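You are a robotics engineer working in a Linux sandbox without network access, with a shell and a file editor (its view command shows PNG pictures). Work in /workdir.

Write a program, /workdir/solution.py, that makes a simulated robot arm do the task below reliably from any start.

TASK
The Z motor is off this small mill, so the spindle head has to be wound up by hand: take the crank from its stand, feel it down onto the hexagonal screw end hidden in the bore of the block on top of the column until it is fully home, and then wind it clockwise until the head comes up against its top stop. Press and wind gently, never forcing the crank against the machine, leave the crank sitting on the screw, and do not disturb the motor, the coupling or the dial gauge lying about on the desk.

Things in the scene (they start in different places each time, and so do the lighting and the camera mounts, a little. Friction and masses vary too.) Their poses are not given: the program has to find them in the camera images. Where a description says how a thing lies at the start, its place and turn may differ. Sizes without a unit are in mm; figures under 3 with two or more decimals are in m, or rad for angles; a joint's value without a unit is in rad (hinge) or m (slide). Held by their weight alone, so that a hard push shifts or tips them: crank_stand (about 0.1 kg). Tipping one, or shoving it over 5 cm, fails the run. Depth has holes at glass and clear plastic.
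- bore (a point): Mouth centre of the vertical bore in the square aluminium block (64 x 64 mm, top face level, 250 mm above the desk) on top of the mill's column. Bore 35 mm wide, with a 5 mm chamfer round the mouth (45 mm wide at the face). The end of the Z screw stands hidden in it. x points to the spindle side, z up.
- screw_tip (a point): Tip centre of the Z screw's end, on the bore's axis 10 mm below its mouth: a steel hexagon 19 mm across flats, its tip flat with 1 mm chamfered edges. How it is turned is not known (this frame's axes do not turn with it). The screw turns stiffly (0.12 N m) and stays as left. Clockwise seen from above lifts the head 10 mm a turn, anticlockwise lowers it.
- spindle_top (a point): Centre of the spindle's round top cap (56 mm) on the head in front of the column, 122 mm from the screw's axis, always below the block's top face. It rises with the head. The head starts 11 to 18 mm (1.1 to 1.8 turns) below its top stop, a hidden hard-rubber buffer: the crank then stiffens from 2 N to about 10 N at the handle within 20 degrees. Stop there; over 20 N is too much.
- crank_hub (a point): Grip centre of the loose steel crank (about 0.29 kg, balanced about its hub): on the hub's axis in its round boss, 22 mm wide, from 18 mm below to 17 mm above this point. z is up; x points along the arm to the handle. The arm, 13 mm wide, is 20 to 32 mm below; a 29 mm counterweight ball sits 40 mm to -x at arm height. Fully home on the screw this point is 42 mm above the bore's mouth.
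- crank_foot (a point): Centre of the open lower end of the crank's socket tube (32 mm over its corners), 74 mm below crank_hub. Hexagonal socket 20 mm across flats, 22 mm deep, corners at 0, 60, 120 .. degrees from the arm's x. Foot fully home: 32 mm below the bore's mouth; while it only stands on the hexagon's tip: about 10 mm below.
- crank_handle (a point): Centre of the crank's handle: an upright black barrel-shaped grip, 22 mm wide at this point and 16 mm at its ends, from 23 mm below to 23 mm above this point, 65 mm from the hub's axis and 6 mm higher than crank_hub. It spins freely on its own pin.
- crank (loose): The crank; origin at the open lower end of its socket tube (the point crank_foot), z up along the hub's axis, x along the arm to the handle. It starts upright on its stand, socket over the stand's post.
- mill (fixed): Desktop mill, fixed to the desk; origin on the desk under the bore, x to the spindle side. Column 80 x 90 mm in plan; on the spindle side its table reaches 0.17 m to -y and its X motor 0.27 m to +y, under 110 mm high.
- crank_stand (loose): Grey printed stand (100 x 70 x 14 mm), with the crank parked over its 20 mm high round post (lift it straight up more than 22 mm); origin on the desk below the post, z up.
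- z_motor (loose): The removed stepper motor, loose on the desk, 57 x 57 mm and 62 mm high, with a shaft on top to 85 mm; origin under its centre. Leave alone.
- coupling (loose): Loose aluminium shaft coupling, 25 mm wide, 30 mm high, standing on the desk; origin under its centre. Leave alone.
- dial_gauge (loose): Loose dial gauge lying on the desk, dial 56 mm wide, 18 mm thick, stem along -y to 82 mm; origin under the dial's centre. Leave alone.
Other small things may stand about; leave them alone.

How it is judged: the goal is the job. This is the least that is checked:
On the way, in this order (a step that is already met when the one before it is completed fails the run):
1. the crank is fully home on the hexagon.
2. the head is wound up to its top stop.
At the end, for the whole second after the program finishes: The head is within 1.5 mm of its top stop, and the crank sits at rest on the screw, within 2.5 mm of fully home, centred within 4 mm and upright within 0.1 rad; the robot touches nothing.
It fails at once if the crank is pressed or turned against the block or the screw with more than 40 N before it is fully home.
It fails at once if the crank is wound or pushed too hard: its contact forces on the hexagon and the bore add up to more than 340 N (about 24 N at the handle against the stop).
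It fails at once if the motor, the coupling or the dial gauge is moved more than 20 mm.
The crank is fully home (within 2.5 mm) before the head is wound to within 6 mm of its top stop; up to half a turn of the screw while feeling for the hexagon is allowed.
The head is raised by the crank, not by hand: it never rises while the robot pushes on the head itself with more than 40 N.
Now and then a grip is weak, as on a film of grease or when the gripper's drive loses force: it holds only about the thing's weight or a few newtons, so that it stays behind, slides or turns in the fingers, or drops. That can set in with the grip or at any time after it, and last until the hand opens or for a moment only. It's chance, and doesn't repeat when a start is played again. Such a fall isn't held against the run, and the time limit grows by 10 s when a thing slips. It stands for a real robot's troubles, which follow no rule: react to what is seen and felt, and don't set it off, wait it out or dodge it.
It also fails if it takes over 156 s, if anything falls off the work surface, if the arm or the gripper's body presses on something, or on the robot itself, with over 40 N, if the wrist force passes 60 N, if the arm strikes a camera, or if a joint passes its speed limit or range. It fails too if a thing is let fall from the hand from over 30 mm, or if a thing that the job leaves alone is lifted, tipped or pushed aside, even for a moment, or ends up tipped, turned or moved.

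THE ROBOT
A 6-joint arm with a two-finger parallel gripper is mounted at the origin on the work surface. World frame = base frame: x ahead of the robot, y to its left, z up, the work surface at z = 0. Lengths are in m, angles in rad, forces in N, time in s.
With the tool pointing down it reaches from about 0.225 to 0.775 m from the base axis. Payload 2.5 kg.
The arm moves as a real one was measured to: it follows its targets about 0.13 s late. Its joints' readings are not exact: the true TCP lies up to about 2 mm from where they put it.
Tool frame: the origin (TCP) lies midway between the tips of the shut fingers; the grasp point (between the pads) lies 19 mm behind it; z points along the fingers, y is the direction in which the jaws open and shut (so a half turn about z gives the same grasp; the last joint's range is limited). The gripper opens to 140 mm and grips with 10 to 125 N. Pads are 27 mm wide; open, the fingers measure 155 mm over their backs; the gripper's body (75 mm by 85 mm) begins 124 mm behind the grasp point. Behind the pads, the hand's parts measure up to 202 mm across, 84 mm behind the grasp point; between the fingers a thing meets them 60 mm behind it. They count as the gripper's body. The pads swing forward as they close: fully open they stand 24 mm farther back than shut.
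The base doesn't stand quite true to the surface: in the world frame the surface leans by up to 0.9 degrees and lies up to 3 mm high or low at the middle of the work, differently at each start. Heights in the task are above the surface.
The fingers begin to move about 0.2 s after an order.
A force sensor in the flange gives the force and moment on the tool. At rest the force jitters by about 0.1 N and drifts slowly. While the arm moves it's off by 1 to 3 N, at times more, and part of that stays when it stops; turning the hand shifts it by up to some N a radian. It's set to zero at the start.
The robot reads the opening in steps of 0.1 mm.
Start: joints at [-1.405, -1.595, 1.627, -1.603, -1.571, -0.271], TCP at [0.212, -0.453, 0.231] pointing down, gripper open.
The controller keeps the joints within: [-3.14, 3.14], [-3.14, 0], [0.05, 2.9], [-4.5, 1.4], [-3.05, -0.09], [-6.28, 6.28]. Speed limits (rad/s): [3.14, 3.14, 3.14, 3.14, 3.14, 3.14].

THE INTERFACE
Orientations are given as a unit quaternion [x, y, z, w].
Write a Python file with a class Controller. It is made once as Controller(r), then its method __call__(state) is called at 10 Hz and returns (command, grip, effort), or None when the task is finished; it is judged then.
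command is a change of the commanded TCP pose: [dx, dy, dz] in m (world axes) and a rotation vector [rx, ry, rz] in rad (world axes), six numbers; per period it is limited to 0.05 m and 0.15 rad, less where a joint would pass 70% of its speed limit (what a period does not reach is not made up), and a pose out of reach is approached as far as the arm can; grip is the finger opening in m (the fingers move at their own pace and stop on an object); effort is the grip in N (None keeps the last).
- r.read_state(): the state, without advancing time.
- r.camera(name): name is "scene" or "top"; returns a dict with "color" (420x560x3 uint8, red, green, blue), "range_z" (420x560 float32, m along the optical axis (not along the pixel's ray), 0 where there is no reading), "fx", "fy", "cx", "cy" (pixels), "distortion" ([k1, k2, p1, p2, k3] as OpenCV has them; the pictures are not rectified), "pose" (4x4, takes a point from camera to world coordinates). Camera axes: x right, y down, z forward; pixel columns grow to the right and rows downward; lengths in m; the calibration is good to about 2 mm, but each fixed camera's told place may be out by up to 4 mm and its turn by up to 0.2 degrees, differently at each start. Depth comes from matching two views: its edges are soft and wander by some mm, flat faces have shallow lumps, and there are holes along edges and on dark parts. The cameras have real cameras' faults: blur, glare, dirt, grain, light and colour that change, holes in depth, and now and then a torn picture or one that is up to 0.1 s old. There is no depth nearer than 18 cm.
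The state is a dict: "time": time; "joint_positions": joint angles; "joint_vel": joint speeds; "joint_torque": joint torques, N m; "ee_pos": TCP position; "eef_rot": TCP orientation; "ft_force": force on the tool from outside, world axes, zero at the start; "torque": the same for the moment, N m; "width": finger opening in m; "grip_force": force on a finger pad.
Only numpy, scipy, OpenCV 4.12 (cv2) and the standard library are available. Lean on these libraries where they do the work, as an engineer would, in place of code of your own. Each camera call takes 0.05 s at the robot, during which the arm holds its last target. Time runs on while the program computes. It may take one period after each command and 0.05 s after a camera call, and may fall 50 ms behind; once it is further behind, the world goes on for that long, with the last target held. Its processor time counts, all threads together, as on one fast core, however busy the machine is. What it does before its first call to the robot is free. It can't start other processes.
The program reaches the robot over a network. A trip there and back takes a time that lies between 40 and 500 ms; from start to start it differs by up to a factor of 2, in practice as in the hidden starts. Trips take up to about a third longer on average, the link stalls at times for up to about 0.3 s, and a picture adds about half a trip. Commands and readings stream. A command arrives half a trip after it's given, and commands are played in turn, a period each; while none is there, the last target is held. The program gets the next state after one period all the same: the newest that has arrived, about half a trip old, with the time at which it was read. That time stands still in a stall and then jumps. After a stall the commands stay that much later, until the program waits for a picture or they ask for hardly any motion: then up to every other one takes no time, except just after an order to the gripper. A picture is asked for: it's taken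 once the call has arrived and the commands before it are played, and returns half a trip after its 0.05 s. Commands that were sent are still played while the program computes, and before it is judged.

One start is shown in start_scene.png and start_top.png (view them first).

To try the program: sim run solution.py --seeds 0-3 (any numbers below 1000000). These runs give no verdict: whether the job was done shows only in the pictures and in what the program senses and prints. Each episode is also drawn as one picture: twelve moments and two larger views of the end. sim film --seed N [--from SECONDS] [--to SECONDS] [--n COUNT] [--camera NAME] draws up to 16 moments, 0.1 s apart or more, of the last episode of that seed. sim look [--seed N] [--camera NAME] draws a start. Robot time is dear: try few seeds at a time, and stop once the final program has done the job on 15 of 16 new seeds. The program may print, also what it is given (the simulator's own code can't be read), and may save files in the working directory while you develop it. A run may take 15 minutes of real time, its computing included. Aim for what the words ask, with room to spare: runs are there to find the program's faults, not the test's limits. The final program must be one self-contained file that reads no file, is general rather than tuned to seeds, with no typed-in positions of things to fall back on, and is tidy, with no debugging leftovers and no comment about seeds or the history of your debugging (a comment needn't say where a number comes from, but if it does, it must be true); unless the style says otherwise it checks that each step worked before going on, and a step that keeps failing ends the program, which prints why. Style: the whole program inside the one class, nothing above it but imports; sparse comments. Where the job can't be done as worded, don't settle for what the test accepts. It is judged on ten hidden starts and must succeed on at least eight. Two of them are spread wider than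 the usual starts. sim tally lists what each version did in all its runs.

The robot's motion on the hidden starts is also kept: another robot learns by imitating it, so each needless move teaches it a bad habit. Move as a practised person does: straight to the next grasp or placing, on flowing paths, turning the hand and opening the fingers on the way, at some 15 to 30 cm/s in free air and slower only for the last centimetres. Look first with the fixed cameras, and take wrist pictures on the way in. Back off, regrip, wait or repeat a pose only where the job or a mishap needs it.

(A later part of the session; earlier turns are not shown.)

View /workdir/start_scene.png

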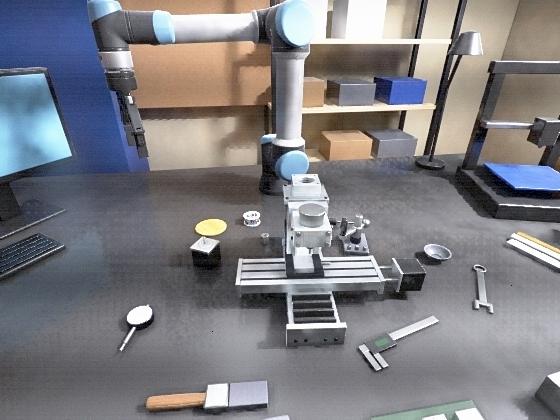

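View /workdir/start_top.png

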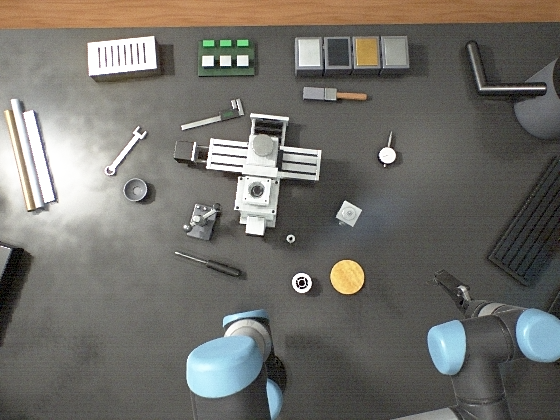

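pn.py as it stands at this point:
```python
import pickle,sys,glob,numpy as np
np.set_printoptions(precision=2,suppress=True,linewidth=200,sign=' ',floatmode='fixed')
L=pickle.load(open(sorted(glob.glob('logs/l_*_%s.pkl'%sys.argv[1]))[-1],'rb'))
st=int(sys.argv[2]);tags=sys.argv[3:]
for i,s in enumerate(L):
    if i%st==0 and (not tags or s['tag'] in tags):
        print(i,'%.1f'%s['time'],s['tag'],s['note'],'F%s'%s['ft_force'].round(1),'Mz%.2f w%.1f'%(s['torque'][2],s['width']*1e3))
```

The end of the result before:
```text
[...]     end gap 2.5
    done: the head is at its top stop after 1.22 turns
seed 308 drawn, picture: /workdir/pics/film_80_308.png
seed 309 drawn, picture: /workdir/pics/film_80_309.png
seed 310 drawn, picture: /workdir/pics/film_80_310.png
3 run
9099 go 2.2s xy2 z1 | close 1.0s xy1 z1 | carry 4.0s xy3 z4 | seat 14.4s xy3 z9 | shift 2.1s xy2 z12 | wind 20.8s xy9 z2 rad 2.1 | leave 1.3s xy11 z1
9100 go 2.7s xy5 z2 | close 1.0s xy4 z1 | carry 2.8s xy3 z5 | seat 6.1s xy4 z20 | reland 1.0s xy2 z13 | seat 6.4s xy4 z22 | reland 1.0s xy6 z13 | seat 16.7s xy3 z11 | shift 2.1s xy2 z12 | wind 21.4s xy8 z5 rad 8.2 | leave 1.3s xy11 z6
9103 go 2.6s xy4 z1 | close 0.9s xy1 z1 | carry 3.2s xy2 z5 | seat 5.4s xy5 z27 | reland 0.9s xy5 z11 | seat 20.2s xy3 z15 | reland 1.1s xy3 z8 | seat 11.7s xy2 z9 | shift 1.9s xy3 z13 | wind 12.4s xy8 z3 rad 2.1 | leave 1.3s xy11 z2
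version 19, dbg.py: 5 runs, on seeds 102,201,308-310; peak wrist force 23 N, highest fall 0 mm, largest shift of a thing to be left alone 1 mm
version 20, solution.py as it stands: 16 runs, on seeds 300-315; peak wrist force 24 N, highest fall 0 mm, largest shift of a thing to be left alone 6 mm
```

View /workdir/pics/part_5_315.png

```bash
cd /workdir && for p in 9100 9103; do echo == $p; python3 pn.py $p 3 seat reland | awk '($5>-3 && $5<16) || $4!="sunk"' | cut -c1-105; done; python3 pn.py 9099 3 seat | cut -c1-105 | sed -n 4,25p
```

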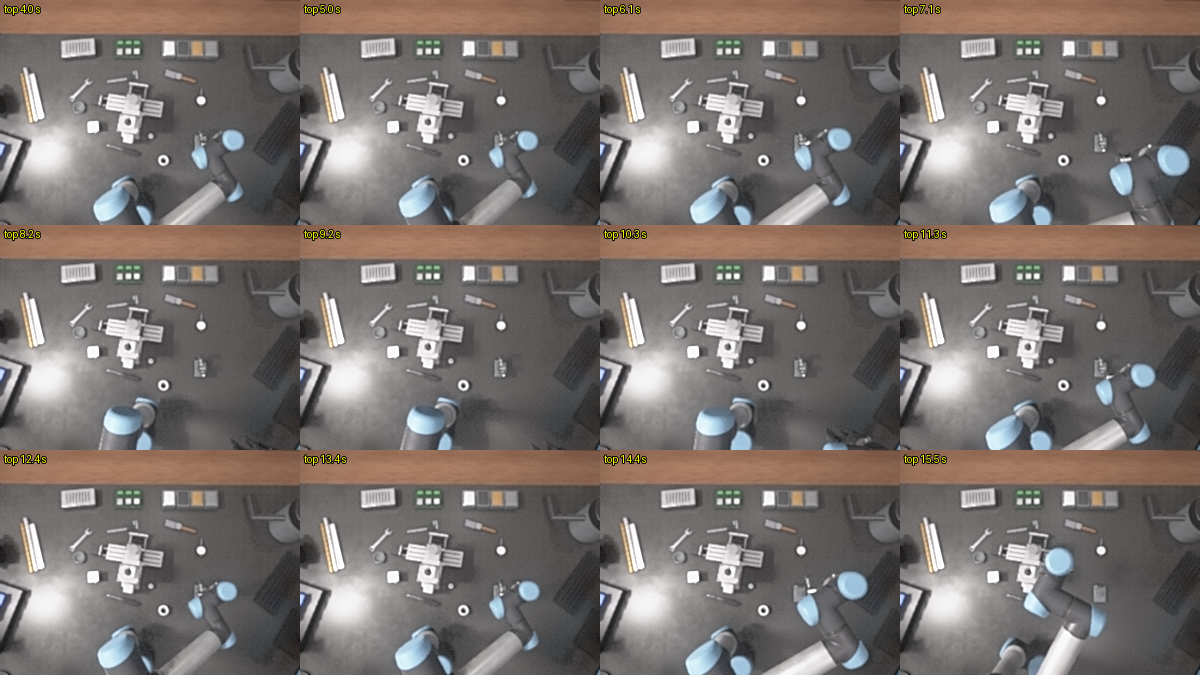

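```text
== 9100
81 11.3 seat sunk -2.9 depth -0.5 turned 0 yaw 30.3 f [ 0.  -0.1  0.5] tw 0.00 ax [0. 0.] D 8.2 F[ 1.60  
84 11.6 seat sunk -1.4 depth 0.7 turned 0 yaw 30.3 f [-0.  -0.1  0.1] tw 0.01 ax [0. 0.] D 8.2 F[ 1.80  3
87 11.9 seat sunk -1.0 depth 1.9 turned 0 yaw 30.3 f [-0.  -0.1  0.4] tw 0.00 ax [0. 0.] D 8.2 F[ 1.40  3
90 12.2 seat sunk 0.2 depth 3.1 turned 0 yaw 30.3 f [-0.  -0.1 -0.2] tw -0.00 ax [0. 0.] D 8.2 F[ 1.60  2
93 12.5 seat sunk 1.0 depth 3.5 turned 0 yaw 30.3 f [-0.8 -0.1  5.7] tw 0.02 ax [-0.1 -0. ] D 8.2 F[ 1.20
96 12.8 seat sunk 1.5 depth 3.5 turned 0 yaw 30.3 f [-1.7 -0.  12.5] tw 0.03 ax [-0.5 -0. ] D 8.2 F[ 0.10
99 13.1 seat sunk 2.0 depth 2.3 turned 0 yaw 30.3 f [-2.7  0.  19. ] tw 0.04 ax [-1.2 -0. ] D 8.2 F[-0.30
102 13.4 seat sunk 2.1 depth 2.4 turned 0 yaw 30.3 f [-2.3 -0.2 19. ] tw 0.04 ax [-2.  -0.1] D 8.2 F[-0.1
105 13.7 seat sunk 1.8 depth 2.4 turned 0 yaw 30.3 f [-0.5 -0.5 11.1] tw 0.01 ax [-2.4 -0.2] D 8.2 F[ 1.7
108 14.1 seat sunk 1.5 depth 2.4 turned 0 yaw 30.3 f [ 1.4 -1.2 10.7] tw -0.02 ax [-2.2 -0.4] D 8.2 F[ 3.
111 14.4 seat sunk 1.4 depth 2.4 turned 0 yaw 30.3 f [ 2.1 -1.  12.2] tw -0.02 ax [-1.5 -0.8] D 8.2 F[ 4.
114 14.6 seat sunk 1.5 depth 2.4 turned 0 yaw 30.3 f [ 2.3 -0.7 11.9] tw -0.04 ax [-0.8 -1.1] D 8.2 F[ 4.
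117 15.0 seat sunk 1.5 depth 2.4 turned 0 yaw 30.3 f [ 1.1  0.4 12.5] tw -0.03 ax [-0.3 -1.1] D 8.2 F[ 2.
120 15.2 seat sunk 1.6 depth 2.4 turned 0 yaw 30.3 f [-0.3  1.3 12.5] tw -0.01 ax [-0.3 -0.9] D 8.2 F[ 1.
123 15.6 seat sunk 1.6 depth 2.4 turned 0 yaw 30.3 f [-1.9  2.2 12.4] tw 0.02 ax [-0.7 -0.2] D 8.2 F[-0.2
126 15.8 reland  F[-0.60  4.20  9.70] Mz0.05 w18.8
129 16.1 reland  F[-0.40  4.20  9.60] Mz0.05 w18.8
132 16.5 reland  F[ 1.50  2.00  9.80] Mz0.04 w18.8
135 16.8 reland  F[ 2.10  2.10 -3.50] Mz0.02 w18.8
153 19.5 seat sunk -2.0 depth -0.1 turned 0 yaw 31.0 f [ 0.  -0.  -0.1] tw -0.00 ax [0. 0.] D 8.2 F[ 1.40
156 19.8 seat sunk -1.4 depth 1.1 turned 0 yaw 31.0 f [-0.   0.   0.3] tw -0.00 ax [0. 0.] D 8.2 F[ 1.50 
159 20.1 seat sunk -0.6 depth 2.3 turned 0 yaw 31.0 f [-0.   0.   0.1] tw 0.00 ax [0. 0.] D 8.2 F[ 1.50  
162 20.4 seat sunk 0.6 depth 3.5 turned 0 yaw 31.0 f [-0.2  0.   1.8] tw 0.01 ax [0. 0.] D 8.2 F[ 1.00  2
165 20.7 seat sunk 1.0 depth 3.5 turned 0 yaw 31.0 f [-1.5  0.2 10.9] tw 0.02 ax [-0.3  0. ] D 8.2 F[ 0.5
168 21.0 seat sunk 1.4 depth 1.8 turned 0 yaw 31.0 f [-2.3  0.  17.9] tw 0.04 ax [-0.9  0.1] D 8.2 F[-0.3
171 21.3 seat sunk 1.8 depth 2.0 turned 0 yaw 31.0 f [-2.5 -0.2 22.1] tw 0.06 ax [-1.7  0.1] D 8.2 F[-0.6
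174 21.6 seat sunk 1.7 depth 2.1 turned 0 yaw 31.0 f [-1.  -0.7 15.8] tw 0.03 ax [-2.3 -0.1] D 8.2 F[  0.
177 21.9 seat sunk 1.2 depth 2.1 turned 0 yaw 31.0 f [ 1.3 -1.4 10.1] tw 0.00 ax [-2.  -0.5] D 8.2 F[ 2.9
180 22.2 seat sunk 1.2 depth 2.1 turned 0 yaw 31.0 f [ 2.8 -1.6 10.2] tw -0.02 ax [-1.2 -1. ] D 8.2 F[ 4.
183 22.5 seat sunk 1.2 depth 2.1 turned 0 yaw 31.0 f [ 3.2 -1.3 11.1] tw -0.03 ax [-0.2 -1.4] D 8.2 F[ 4.
186 22.8 seat sunk 1.3 depth 2.1 turned 0 yaw 31.0 f [ 1.9  0.1 11.3] tw -0.02 ax [ 0.5 -1.6] D 8.2 F[ 3.
189 23.1 seat sunk 1.4 depth 2.1 turned 0 yaw 31.0 f [-0.4  1.8 11.7] tw -0.01 ax [ 0.7 -1.2] D 8.2 F[ 1.
192 23.4 seat sunk 1.5 depth 2.1 turned 0 yaw 31.0 f [-2.6  3.  11.9] tw 0.02 ax [ 0.  -0.3] D 8.2 F[-1.1
195 23.7 seat sunk 1.5 depth 2.1 turned 0 yaw 31.0 f [-3.6  3.2 12.4] tw 0.03 ax [-1.1  0.7] D 8.2 F[-1.9
198 24.0 seat sunk 1.4 depth 2.1 turned 0 yaw 31.0 f [-2.8  1.8 12.6] tw 0.03 ax [-2.1  1.5] D 8.2 F[-1.2
201 24.3 reland  F[ 1.40  1.80  9.20] Mz0.04 w18.8
204 24.6 reland  F[ 4.30 -1.60  8.30] Mz0.02 w18.8
207 24.9 reland  F[ 4.20  0.70  2.10] Mz-0.01 w18.8
225 27.6 seat sunk -2.7 depth -0.9 turned 0 yaw 31.3 f [ 0.  -0.  -0.2] tw -0.01 ax [0. 0.] D 8.2 F[ 1.60
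228 27.9 seat sunk -1.4 depth 0.3 turned 0 yaw 31.3 f [-0.  -0.   0.3] tw -0.00 ax [0. 0.] D 8.2 F[ 1.50 
231 28.2 seat sunk -1.3 depth 1.6 turned 0 yaw 31.3 f [0.  0.  0.3] tw -0.00 ax [0. 0.] D 8.2 F[ 1.50  3.
234 28.5 seat sunk -0.3 depth 2.8 turned 0 yaw 31.3 f [-0.   0.  -0.3] tw 0.00 ax [0. 0.] D 8.2 F[ 1.30  
237 28.8 seat sunk 0.8 depth 3.7 turned 0 yaw 31.3 f [-0.3  0.   2.7] tw 0.00 ax [-0.  0.] D 8.2 F[ 1.10 
240 29.1 seat sunk 1.5 depth 3.7 turned 0 yaw 31.3 f [-0.7 -0.2  6.9] tw 0.02 ax [-0.1 -0. ] D 8.2 F[ 0.7
243 29.4 seat sunk 3.1 depth 4.5 turned 0 yaw 31.3 f [ 0.8 -2.5  1.5] tw 0.00 ax [-0.  -0.5] D 8.2 F[ 2.5
246 29.7 seat sunk 3.8 depth 5.7 turned 0 yaw 31.3 f [ 0.8 -2.6  1.6] tw 0.01 ax [ 0.2 -1.3] D 8.2 F[ 2.4
249 30.0 seat sunk 3.8 depth 6.9 turned 0 yaw 31.3 f [ 1.1 -2.7  1.4] tw 0.01 ax [ 0.6 -2.2] D 8.2 F[ 2.8
252 30.3 seat sunk 5.0 depth 8.1 turned 0 yaw 31.3 f [ 0.3 -1.2  1. ] tw 0.01 ax [ 0.7 -2.7] D 8.2 F[ 2.2
255 30.6 seat sunk 6.3 depth 9.0 turned 0 yaw 31.3 f [-0.   0.  -0.2] tw -0.00 ax [ 0.7 -2.7] D 8.2 F[ 1.
258 30.9 seat sunk 7.6 depth 9.2 turned 0 yaw 31.3 f [-0.  -0.  -0.1] tw -0.00 ax [ 0.7 -2.7] D 8.2 F[ 1.
261 31.2 seat sunk 8.7 depth 9.9 turned 0 yaw 31.3 f [-0. -0. -0.] tw -0.01 ax [ 0.7 -2.7] D 8.2 F[ 1.40 
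264 31.5 seat sunk 9.3 depth 10.6 turned 0 yaw 31.3 f [-0.   0.  -0.3] tw 0.00 ax [ 0.7 -2.7] D 8.2 F[ 1.
267 31.8 seat sunk 9.7 depth 11.3 turned 0 yaw 31.3 f [-0.  -0.   0.1] tw -0.00 ax [ 0.7 -2.7] D 8.2 F[ 1
270 32.1 seat sunk 10.3 depth 12.0 turned 0 yaw 31.3 f [ 0.1 -0.2  0.5] tw -0.01 ax [ 0.7 -2.7] D 8.2 F[ 
273 32.4 seat sunk 10.9 depth 12.5 turned 0 yaw 31.3 f [ 0.2 -0.3  3.1] tw -0.01 ax [ 0.7 -2.7] D 8.2 F[ 
276 32.7 seat sunk 11.2 depth 12.5 turned 0 yaw 31.3 f [ 0.  -0.4  5.6] tw 0.00 ax [ 0.7 -2.7] D 8.2 F[ 1
279 33.0 seat sunk 11.7 depth 12.5 turned 1 yaw 30.0 f [-0.2 -0.3  9.1] tw 0.00 ax [ 0.7 -2.7] D 8.2 F[ 1
282 33.3 seat sunk 11.8 depth 12.5 turned 5 yaw 26.3 f [-0.4 -0.3 10.3] tw 0.01 ax [ 0.7 -2.7] D 8.2 F[ 1
285 33.6 seat sunk 11.8 depth 12.5 turned 9 yaw 22.5 f [-0.4 -0.3 10.4] tw 0.00 ax [ 0.7 -2.8] D 8.2 F[ 1
288 33.9 seat sunk 11.9 depth 12.7 turned 13 yaw 18.7 f [-0.2 -0.7  7.6] tw 0.06 ax [ 0.7 -2.8] D 8.2 F[ 
291 34.2 seat sunk 12.2 depth 13.3 turned 16 yaw 15.0 f [-0.2 -1.1  5.3] tw 0.09 ax [ 0.6 -2.9] D 8.2 F[ 
294 34.5 seat sunk 12.4 depth 14.0 turned 16 yaw 16.3 f [-0.1 -1.6  3.1] tw 0.09 ax [ 0.6 -3.1] D 8.2 F[ 
297 34.8 seat sunk 12.7 depth 14.0 turned 16 yaw 17.7 f [-0.3 -1.8  5.1] tw 0.06 ax [ 0.6 -3.3] D 8.2 F[ 
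300 35.1 seat sunk 13.1 depth 14.0 turned 16 yaw 18.9 f [-0.7 -1.6  7. ] tw 0.04 ax [ 0.5 -3.5] D 8.2 F[ 
303 35.4 seat sunk 13.3 depth 14.0 turned 16 yaw 18.0 f [-0.7 -0.4  9.6] tw -0.08 ax [ 0.4 -3.6] D 8.2 F[
306 35.7 seat sunk 13.4 depth 14.1 turned 16 yaw 16.6 f [-0.6  0.3  9.9] tw -0.11 ax [ 0.4 -3.6] D 8.2 F[
309 36.0 seat sunk 13.4 depth 14.1 turned 16 yaw 15.3 f [-0.5  0.8  9.7] tw -0.11 ax [ 0.3 -3.5] D 8.2 F[
312 36.3 seat sunk 13.4 depth 14.1 turned 16 yaw 14.4 f [-0.7  0.6  9.9] tw -0.00 ax [ 0.3 -3.5] D 8.2 F[
315 36.6 seat sunk 13.6 depth 14.3 turned 19 yaw 11.9 f [-0.6  0.2  7.9] tw 0.02 ax [ 0.2 -3.4] D 8.2 F[ 
318 36.9 seat sunk 13.7 depth 14.5 turned 23 yaw 8.1 f [-0.4 -0.1  6.9] tw 0.02 ax [ 0.2 -3.4] D 8.2 F[ 2
321 37.2 seat sunk 13.8 depth 14.7 turned 26 yaw 4.3 f [-0.3 -0.4  6.3] tw 0.03 ax [ 0.2 -3.4] D 8.2 F[ 2
324 37.5 seat sunk 14.3 depth 16.0 turned 29 yaw 1.8 f [ 0.  -1.   3.5] tw 0.01 ax [ 0.2 -3.5] D 8.2 F[ 2
327 37.8 seat sunk 14.8 depth 17.5 turned 29 yaw 1.8 f [ 0.2 -1.3  0.6] tw 0.01 ax [ 0.2 -3.7] D 8.2 F[ 3
330 38.1 seat sunk 15.2 depth 19.1 turned 29 yaw 1.8 f [ 0.  -0.9  0.1] tw 0.02 ax [ 0.2 -3.8] D 8.2 F[ 2
== 9103
81 10.5 seat sunk -2.7 depth -0.4 turned 0 yaw 30.4 f [-0.  -0.2  0.1] tw -0.00 ax [0. 0.] D 7.7 F[-0.10 
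84 10.8 seat sunk -1.4 depth 0.9 turned 0 yaw 30.4 f [-0.  -0.2  0.3] tw -0.00 ax [0. 0.] D 7.7 F[-0.30 -
87 11.1 seat sunk -0.3 depth 2.2 turned 0 yaw 30.4 f [ 0.  -0.2  0.1] tw -0.00 ax [0. 0.] D 7.7 F[-0.80 -
90 11.4 seat sunk 0.2 depth 2.4 turned 0 yaw 30.4 f [-1.7 -0.1 11.9] tw 0.01 ax [-0.3 -0. ] D 7.7 F[-2.40
93 11.7 seat sunk 0.5 depth 0.6 turned 0 yaw 30.4 f [-3.5  0.  23.9] tw 0.05 ax [-1.2 -0. ] D 7.7 F[-3.90
96 12.0 seat sunk 0.6 depth 0.7 turned 0 yaw 30.4 f [-3.1 -0.2 23.5] tw 0.04 ax [-2.3 -0. ] D 7.7 F[-3.50
99 12.3 seat sunk 0.1 depth 1.2 turned 0 yaw 30.4 f [ 1.2 -0.6  7.9] tw 0.01 ax [-2.4 -0.1] D 7.7 F[ 1.00
102 12.6 seat sunk 0.1 depth 1.6 turned 0 yaw 30.4 f [ 3.5 -1.2  6.7] tw -0.03 ax [-1.5 -0.4] D 7.7 F[ 3.
105 12.9 seat sunk 0.3 depth 1.6 turned 0 yaw 30.4 f [ 3.3 -1.  10.6] tw -0.01 ax [-0.3 -0.8] D 7.7 F[ 3.
108 13.2 seat sunk 0.4 depth 0.9 turned 0 yaw 30.4 f [ 0.8  0.2 15.7] tw 0.02 ax [ 0.2 -0.9] D 7.7 F[ 0.1
111 13.5 seat sunk 0.4 depth 0.8 turned 0 yaw 30.4 f [-2.   1.7 16.9] tw 0.04 ax [-0.1 -0.5] D 7.7 F[-2.7
114 13.8 seat sunk 0.3 depth 0.9 turned 0 yaw 30.4 f [-2.6  2.2 11.9] tw 0.05 ax [-1.   0.2] D 7.7 F[-3.4
117 14.1 seat sunk 0.2 depth 0.9 turned 0 yaw 30.4 f [-1.8  1.5 10.7] tw 0.03 ax [-1.7  0.8] D 7.7 F[-2.4
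120 14.4 seat sunk 0.2 depth 0.9 turned 0 yaw 30.4 f [ 0.4 -0.8 10.4] tw 0.01 ax [-1.8  0.8] D 7.7 F[-0.2
123 14.7 reland  F[ 2.30 -6.00  6.90] Mz0.06 w18.5
126 15.0 reland  F[ 2.80 -6.60  6.90] Mz0.07 w18.5
129 15.3 reland  F[-1.30 -2.90 -2.50] Mz0.03 w18.5
144 17.5 seat sunk -2.5 depth -0.5 turned 0 yaw 29.4 f [-0.  -0.1 -0.1] tw -0.00 ax [0. 0.] D 7.7 F[-0.50
147 17.8 seat sunk -1.4 depth 0.8 turned 0 yaw 29.4 f [-0.1 -0.1  0.3] tw -0.00 ax [0. 0.] D 7.7 F[-0.50 
150 18.1 seat sunk -0.4 depth 2.1 turned 0 yaw 29.4 f [-0.  -0.1 -0.3] tw -0.00 ax [0. 0.] D 7.7 F[-0.10 
153 18.4 seat sunk 0.5 depth 2.9 turned 0 yaw 29.4 f [-0.5 -0.1  5.2] tw 0.02 ax [-0. -0.] D 7.7 F[-0.70 
156 18.7 seat sunk 1.4 depth 2.9 turned 0 yaw 29.4 f [-1.2 -0.1 10.7] tw 0.02 ax [-0.2 -0. ] D 7.7 F[-1.4
159 19.0 seat sunk 2.9 depth 4.2 turned 0 yaw 29.4 f [ 0.6 -2.8  1.6] tw -0.01 ax [-0.  -0.9] D 7.7 F[-0.
162 19.3 seat sunk 3.0 depth 5.5 turned 0 yaw 29.4 f [ 0.9 -2.7  1.6] tw -0.02 ax [ 0.2 -1.8] D 7.7 F[-0.
165 19.6 seat sunk 4.1 depth 6.8 turned 0 yaw 29.4 f [ 0.1 -1.2  0.9] tw -0.01 ax [ 0.3 -2.3] D 7.7 F[-0.
168 19.9 seat sunk 5.5 depth 8.1 turned 0 yaw 29.4 f [-0.  -0.1  0.2] tw 0.01 ax [ 0.3 -2.4] D 7.7 F[ 0.0
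171 20.2 seat sunk 6.7 depth 9.0 turned 0 yaw 29.4 f [-0.  -0.1  0.4] tw -0.00 ax [ 0.3 -2.4] D 7.7 F[-0.
174 20.4 seat sunk 7.9 depth 9.6 turned 0 yaw 29.4 f [-0.  -0.1  0.1] tw 0.00 ax [ 0.3 -2.4] D 7.7 F[-0.5
177 20.8 seat sunk 9.1 depth 10.3 turned 0 yaw 29.4 f [-0.  -0.1 -0.2] tw 0.01 ax [ 0.3 -2.4] D 7.7 F[-0.
180 21.1 seat sunk 9.7 depth 11.1 turned 0 yaw 29.5 f [-0.  -0.1 -0.3] tw -0.00 ax [ 0.3 -2.4] D 7.7 F[-0
183 21.4 seat sunk 10.5 depth 11.8 turned 0 yaw 29.5 f [ 0.  -0.1  0.3] tw 0.00 ax [ 0.3 -2.4] D 7.7 F[-0
186 21.7 seat sunk 11.0 depth 12.5 turned 0 yaw 29.7 f [ 0.2 -0.3  1.8] tw 0.02 ax [ 0.3 -2.4] D 7.7 F[ 0
189 22.0 seat sunk 11.7 depth 13.2 turned 0 yaw 30.0 f [ 0.8 -1.1  1.9] tw 0.04 ax [ 0.4 -2.4] D 7.7 F[ 0
192 22.3 seat sunk 12.3 depth 14.5 turned 0 yaw 30.4 f [ 0.7 -1.2  3.3] tw 0.02 ax [ 0.5 -2.6] D 7.7 F[ 0
195 22.6 seat sunk 12.9 depth 15.1 turned 0 yaw 30.4 f [ 0.5 -1.1  4.4] tw 0.00 ax [ 0.5 -2.7] D 7.7 F[-0
198 22.9 seat sunk 14.0 depth 15.1 turned 0 yaw 30.6 f [ 0.2 -0.7  5.7] tw 0.03 ax [ 0.6 -2.8] D 7.7 F[-0
201 23.2 seat sunk 14.7 depth 15.4 turned 1 yaw 29.6 f [-0.3 -0.3  7.8] tw 0.03 ax [ 0.6 -2.8] D 7.7 F[-0
204 23.5 seat sunk 14.7 depth 15.5 turned 5 yaw 25.6 f [-0.3 -0.2  7.4] tw 0.02 ax [ 0.5 -2.8] D 7.7 F[-0
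207 23.8 seat sunk 15.0 depth 15.8 turned 9 yaw 21.6 f [-0.3 -0.   7.8] tw 0.04 ax [ 0.5 -2.8] D 7.7 F[-1
210 24.1 seat sunk 15.1 depth 15.9 turned 9 yaw 23.0 f [-0.3  0.5  7.3] tw 0.17 ax [ 0.5 -2.8] D 7.7 F[-0
213 24.4 seat sunk 15.2 depth 15.9 turned 9 yaw 24.3 f [-0.6  1.   8.9] tw 0.18 ax [ 0.5 -2.7] D 7.7 F[-0
216 24.7 seat sunk 15.3 depth 15.9 turned 9 yaw 25.7 f [-0.8  1.  10.6] tw 0.12 ax [ 0.4 -2.6] D 7.7 F[-1
219 25.0 seat sunk 15.4 depth 16.1 turned 9 yaw 26.4 f [-0.6  0.5  8.9] tw 0.00 ax [ 0.3 -2.5] D 7.7 F[-0
222 25.3 seat  F[-0.50 -3.20  3.80] Mz0.05 w18.5
225 25.6 seat  F[-0.30 -4.30 -0.70] Mz0.07 w18.5
228 25.8 seat  F[ 0.10 -3.70 -4.60] Mz0.09 w18.5
231 26.2 seat sunk 11.7 depth 12.3 turned 24 yaw 12.9 f [ 0.9  0.9 -1.2] tw 0.13 ax [ 0.4 -2.5] D 7.7 F[ 
234 26.5 seat sunk 11.7 depth 13.0 turned 24 yaw 14.2 f [ 0.9  1.3 -0.9] tw 0.13 ax [ 0.5 -2.3] D 7.7 F[-
237 26.8 seat sunk 12.0 depth 13.5 turned 24 yaw 15.6 f [0.1 1.2 5. ] tw 0.05 ax [ 0.6 -2.2] D 7.7 F[-1.3
240 27.1 seat sunk 12.3 depth 13.5 turned 24 yaw 16.4 f [-0.6  0.9  9.6] tw 0.02 ax [ 0.5 -2.1] D 7.7 F[-
243 27.4 seat sunk 12.8 depth 13.5 turned 28 yaw 12.4 f [-0.8  0.4 11.3] tw -0.02 ax [ 0.5 -2. ] D 7.7 F[
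246 27.7 seat sunk 12.9 depth 13.5 turned 32 yaw 8.4 f [-0.6 -0.1 10.2] tw -0.01 ax [ 0.4 -2. ] D 7.7 F[-
249 28.0 seat sunk 12.9 depth 13.5 turned 34 yaw 8.0 f [-0.2 -0.1  9.8] tw 0.22 ax [ 0.4 -2. ] D 7.7 F[ 0
252 28.3 seat sunk 12.9 depth 13.6 turned 34 yaw 9.4 f [0.  0.3 9.5] tw 0.22 ax [ 0.4 -2. ] D 7.7 F[-0.60
255 28.6 seat sunk 13.0 depth 13.6 turned 34 yaw 10.8 f [ 0.   0.4 10.1] tw 0.19 ax [ 0.4 -2. ] D 7.7 F[-
258 28.9 seat sunk 13.0 depth 13.6 turned 34 yaw 12.1 f [-0.2  0.4 10.2] tw 0.08 ax [ 0.4 -2. ] D 7.7 F[-
261 29.2 seat  F[-1.60 -2.80  7.70] Mz0.01 w18.5
264 29.5 seat  F[-1.30 -3.50  6.70] Mz0.02 w18.5
267 29.8 seat  F[  0.50  -3.80 -10.40] Mz0.04 w18.5
270 30.1 seat sunk 12.2 depth 12.0 turned 48 yaw -1.5 f [ 1.7  0.6 -5.5] tw 0.23 ax [ 0.5 -1.9] D 7.7 F[ 
273 30.4 seat sunk 11.9 depth 12.7 turned 48 yaw -0.1 f [ 1.6  1.4 -3.5] tw 0.19 ax [ 0.7 -1.8] D 7.7 F[ 
276 30.7 seat sunk 12.1 depth 13.5 turned 48 yaw 1.3 f [0.9 1.3 1. ] tw 0.13 ax [ 0.9 -1.6] D 7.7 F[-0.30
279 30.9 seat sunk 12.3 depth 13.7 turned 48 yaw 2.7 f [-0.1  1.   6.1] tw 0.07 ax [ 0.9 -1.5] D 7.7 F[-1
282 31.3 seat sunk 12.6 depth 13.7 turned 50 yaw 1.6 f [-1.2  0.4 12.8] tw -0.01 ax [ 0.8 -1.4] D 7.7 F[-
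285 31.6 seat sunk 12.8 depth 13.7 turned 54 yaw -2.4 f [-1.4 -0.1 13.2] tw -0.02 ax [ 0.6 -1.4] D 7.7 F[
288 31.9 seat sunk 12.9 depth 13.7 turned 58 yaw -6.4 f [-1.2 -0.3 13.9] tw 0.00 ax [ 0.5 -1.5] D 7.7 F[-
291 32.2 seat sunk 12.9 depth 13.7 turned 58 yaw -5.0 f [-0.3 -0.2 12.1] tw 0.22 ax [ 0.4 -1.5] D 7.7 F[-
294 32.5 seat sunk 13.2 depth 13.9 turned 58 yaw -3.6 f [0.4 0.3 8.7] tw 0.20 ax [ 0.4 -1.5] D 7.7 F[-1.8
297 32.8 seat sunk 13.2 depth 13.9 turned 58 yaw -2.3 f [0.4 0.3 8.7] tw 0.15 ax [ 0.5 -1.5] D 7.7 F[-0.8
300 33.1 seat sunk 13.2 depth 13.9 turned 58 yaw -1.2 f [ 0.   0.3 10.3] tw 0.03 ax [ 0.5 -1.4] D 7.7 F[-
303 33.4 seat  F[-1.10 -3.20  8.10] Mz-0.00 w18.5
306 33.6 seat  F[-2.10 -2.70  8.30] Mz-0.02 w18.5
309 34.0 seat  F[  0.80  -3.50 -13.70] Mz0.27 w18.5
312 34.3 seat sunk 11.9 depth 12.3 turned 73 yaw -14.7 f [ 1.9  1.3 -2.1] tw 0.13 ax [ 0.7 -1.3] D 7.7 F[
315 34.6 seat sunk 11.8 depth 13.0 turned 73 yaw -13.3 f [ 1.7  1.5 -1.2] tw 0.11 ax [ 1.  -1.1] D 7.7 F[
318 34.9 seat sunk 12.0 depth 13.6 turned 73 yaw -11.9 f [0.8 1.1 3.1] tw 0.07 ax [ 1.1 -1. ] D 7.7 F[-1.
321 35.1 seat sunk 12.5 depth 13.6 turned 73 yaw -10.7 f [0.1 0.5 6.1] tw 0.04 ax [ 1.1 -0.9] D 7.7 F[-1.
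324 35.5 seat sunk 13.0 depth 13.7 turned 74 yaw -11.3 f [-0.7 -0.2  8.9] tw 0.01 ax [ 1.1 -0.9] D 7.7 F[
327 35.7 seat sunk 13.1 depth 13.8 turned 78 yaw -15.3 f [-0.9 -0.6  9.3] tw -0.02 ax [ 1. -1.] D 7.7 F[-
330 36.1 seat sunk 13.1 depth 13.8 turned 82 yaw -19.3 f [-0.9 -0.6 10. ] tw 0.02 ax [ 0.9 -1.1] D 7.7 F[
333 36.4 reland  F[-1.50 -3.50  2.90] Mz0.17 w18.5
336 36.7 reland  F[-1.80 -3.50 -1.70] Mz0.16 w18.5
339 37.0 reland  F[-1.80 -4.10 -4.10] Mz0.16 w18.5
342 37.3 reland  F[-2.40 -3.50 -1.70] Mz0.15 w18.5
357 39.5 seat sunk -2.5 depth -0.4 turned 0 yaw -17.6 f [-0.  -0.  -0.6] tw 0.01 ax [0. 0.] D 7.7 F[-2.00
360 39.8 seat sunk -1.4 depth 0.9 turned 0 yaw -17.6 f [-0.   0.   0.5] tw 0.00 ax [0. 0.] D 7.7 F[-1.80 
363 40.1 seat sunk -0.4 depth 2.2 turned 0 yaw -17.6 f [-0.  -0.   0.1] tw 0.00 ax [0. 0.] D 7.7 F[-2.00 
366 40.3 seat sunk 0.7 depth 3.5 turned 0 yaw -17.6 f [ 0.  -0.6  0.3] tw 0.02 ax [ 0. -0.] D 7.7 F[-2.40
369 40.7 seat sunk 2.2 depth 4.8 turned 0 yaw -17.6 f [ 0.2 -1.3  1.1] tw 0.01 ax [ 0.1 -0.3] D 7.7 F[-1.
372 41.0 seat sunk 3.4 depth 6.0 turned 0 yaw -17.6 f [ 0.2 -1.4  1.5] tw -0.01 ax [ 0.1 -0.7] D 7.7 F[-2
375 41.2 seat sunk 4.7 depth 7.3 turned 0 yaw -17.6 f [ 0.2 -0.8  0.4] tw 0.00 ax [ 0.2 -1. ] D 7.7 F[-1.
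378 41.5 seat sunk 6.0 depth 8.5 turned 0 yaw -17.6 f [ 0.1 -0.2 -0.4] tw -0.01 ax [ 0.2 -1. ] D 7.7 F[-2
381 41.9 seat sunk 7.4 depth 9.2 turned 0 yaw -17.6 f [ 0.   0.  -0.5] tw 0.02 ax [ 0.2 -1. ] D 7.7 F[-2.
384 42.1 seat sunk 8.6 depth 10.0 turned 0 yaw -17.6 f [ 0.  -0.  -0.2] tw 0.00 ax [ 0.2 -1. ] D 7.7 F[-2
387 42.4 seat sunk 9.3 depth 10.7 turned 0 yaw -17.6 f [ 0.  -0.  -0.1] tw 0.00 ax [ 0.2 -1. ] D 7.7 F[-2
390 42.8 seat sunk 10.1 depth 11.4 turned 0 yaw -17.6 f [ 0.  -0.  -0.2] tw 0.01 ax [ 0.2 -1. ] D 7.7 F[-
393 43.0 seat sunk 10.5 depth 12.2 turned 0 yaw -17.5 f [-0.2  0.   2.1] tw -0.01 ax [ 0.2 -1. ] D 7.7 F[
396 43.3 seat sunk 10.9 depth 12.2 turned 0 yaw -17.5 f [-0.9 -0.   6.7] tw -0.01 ax [ 0.1 -1. ] D 7.7 F[
399 43.7 seat sunk 12.1 depth 12.7 turned 0 yaw -17.6 f [ 1.1 -1.9  1.2] tw -0.02 ax [ 0.1 -1.1] D 7.7 F[
402 43.9 seat sunk 12.2 depth 13.4 turned 0 yaw -18.1 f [ 1.1 -1.9  0.9] tw -0.03 ax [ 0.3 -1.4] D 7.7 F[
405 44.2 seat sunk 12.6 depth 14.1 turned 0 yaw -18.7 f [ 1.2 -1.8  1. ] tw -0.03 ax [ 0.4 -1.6] D 7.7 F[
408 44.6 seat sunk 13.3 depth 14.9 turned 0 yaw -18.9 f [ 1.2 -1.2  0.5] tw -0.03 ax [ 0.6 -1.8] D 7.7 F[
411 44.9 seat sunk 14.1 depth 15.9 turned 0 yaw -19.1 f [ 1.  -0.7  0.7] tw -0.01 ax [ 0.7 -1.9] D 7.7 F[
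414 45.2 seat sunk 14.9 depth 17.6 turned 0 yaw -19.1 f [ 0.8 -0.3  0.5] tw -0.01 ax [ 0.8 -2. ] D 7.7 F[
417 45.5 seat sunk 15.9 depth 19.2 turned 0 yaw -19.2 f [ 0.7 -0.1  0.6] tw 0.00 ax [ 0.9 -2. ] D 7.7 F[-
81 11.1 seat sunk -15.9 depth -2.1 turned 0 yaw -25.6 f [-0.  -0.1 -0.8] tw -0.00 ax [0. 0.] D 7.9 F[ 0.4
84 11.4 seat sunk -7.3 depth -1.7 turned 0 yaw -25.6 f [ 0.  -0.2  0.3] tw -0.00 ax [0. 0.] D 7.9 F[-0.50
87 11.7 seat sunk -2.9 depth -0.8 turned 0 yaw -25.6 f [-0.  -0.1 -0.2] tw -0.00 ax [0. 0.] D 7.9 F[-0.70
90 12.0 seat sunk -1.5 depth 0.4 turned 0 yaw -25.6 f [ 0.  -0.1  0.1] tw 0.01 ax [0. 0.] D 7.9 F[-0.10 -
93 12.3 seat sunk -1.2 depth 1.7 turned 0 yaw -25.6 f [ 0.  -0.2  0.2] tw -0.00 ax [0. 0.] D 7.9 F[-0.40 
96 12.6 seat sunk -0.2 depth 2.9 turned 0 yaw -25.6 f [ 0.  -0.1  0.1] tw 0.01 ax [0. 0.] D 7.9 F[-0.20 -
99 12.8 seat sunk 0.9 depth 4.2 turned 0 yaw -25.6 f [-0.1 -0.2  1.5] tw -0.00 ax [0. 0.] D 7.9 F[-0.70 -
102 13.2 seat sunk 2.3 depth 5.0 turned 0 yaw -25.6 f [-1.1 -1.7  0.6] tw 0.01 ax [-0.2 -0.2] D 7.9 F[-1.
105 13.4 seat sunk 3.4 depth 6.2 turned 0 yaw -25.6 f [-1.2 -1.9  1.4] tw 0.00 ax [-0.5 -0.8] D 7.9 F[-1.
108 13.8 seat sunk 4.4 depth 7.5 turned 0 yaw -25.6 f [-1.2 -2.   1.2] tw 0.01 ax [-0.9 -1.4] D 7.9 F[-1.
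111 14.1 seat sunk 5.7 depth 8.7 turned 0 yaw -25.6 f [-0.3 -0.9  0.4] tw 0.01 ax [-1.1 -1.8] D 7.9 F[-0.
114 14.4 seat sunk 7.0 depth 9.0 turned 0 yaw -25.6 f [-0.  -0.1 -0.9] tw 0.01 ax [-1.1 -1.8] D 7.9 F[ 0.
117 14.7 seat sunk 8.2 depth 9.7 turned 0 yaw -25.6 f [-0.  -0.1 -0.2] tw 0.01 ax [-1.1 -1.8] D 7.9 F[ 0.
120 15.0 seat sunk 9.2 depth 10.5 turned 0 yaw -25.5 f [-0.  -0.1 -0.5] tw 0.00 ax [-1.1 -1.8] D 7.9 F[-0
123 15.3 seat sunk 9.6 depth 11.2 turned 0 yaw -25.5 f [-0.  -0.1 -0.6] tw -0.00 ax [-1.1 -1.8] D 7.9 F[-
126 15.6 seat sunk 10.3 depth 11.9 turned 0 yaw -25.5 f [-0.  -0.1 -0.3] tw -0.01 ax [-1.1 -1.8] D 7.9 F[
129 15.9 seat sunk 11.0 depth 12.6 turned 0 yaw -25.5 f [-0.  -0.1  0.3] tw -0.00 ax [-1.1 -1.8] D 7.9 F[
132 16.2 seat sunk 11.5 depth 13.3 turned 0 yaw -25.5 f [-0.4 -0.5  1.4] tw -0.00 ax [-1.1 -1.8] D 7.9 F[
135 16.5 seat sunk 11.9 depth 13.3 turned 0 yaw -25.5 f [-1.1 -0.8  5.8] tw -0.01 ax [-1.2 -1.9] D 7.9 F[
138 16.8 seat sunk 12.7 depth 13.6 turned 0 yaw -25.8 f [-1.4 -1.6  3.9] tw -0.03 ax [-1.4 -2.1] D 7.9 F[
141 17.1 seat sunk 13.0 depth 14.0 turned 0 yaw -26.5 f [-1.8 -1.6  6.4] tw -0.04 ax [-1.6 -2.3] D 7.9 F[
144 17.4 seat sunk 13.0 depth 14.1 turned 0 yaw -27.5 f [-1.4 -1.2  5.9] tw -0.04 ax [-1.8 -2.5] D 7.9 F[
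```

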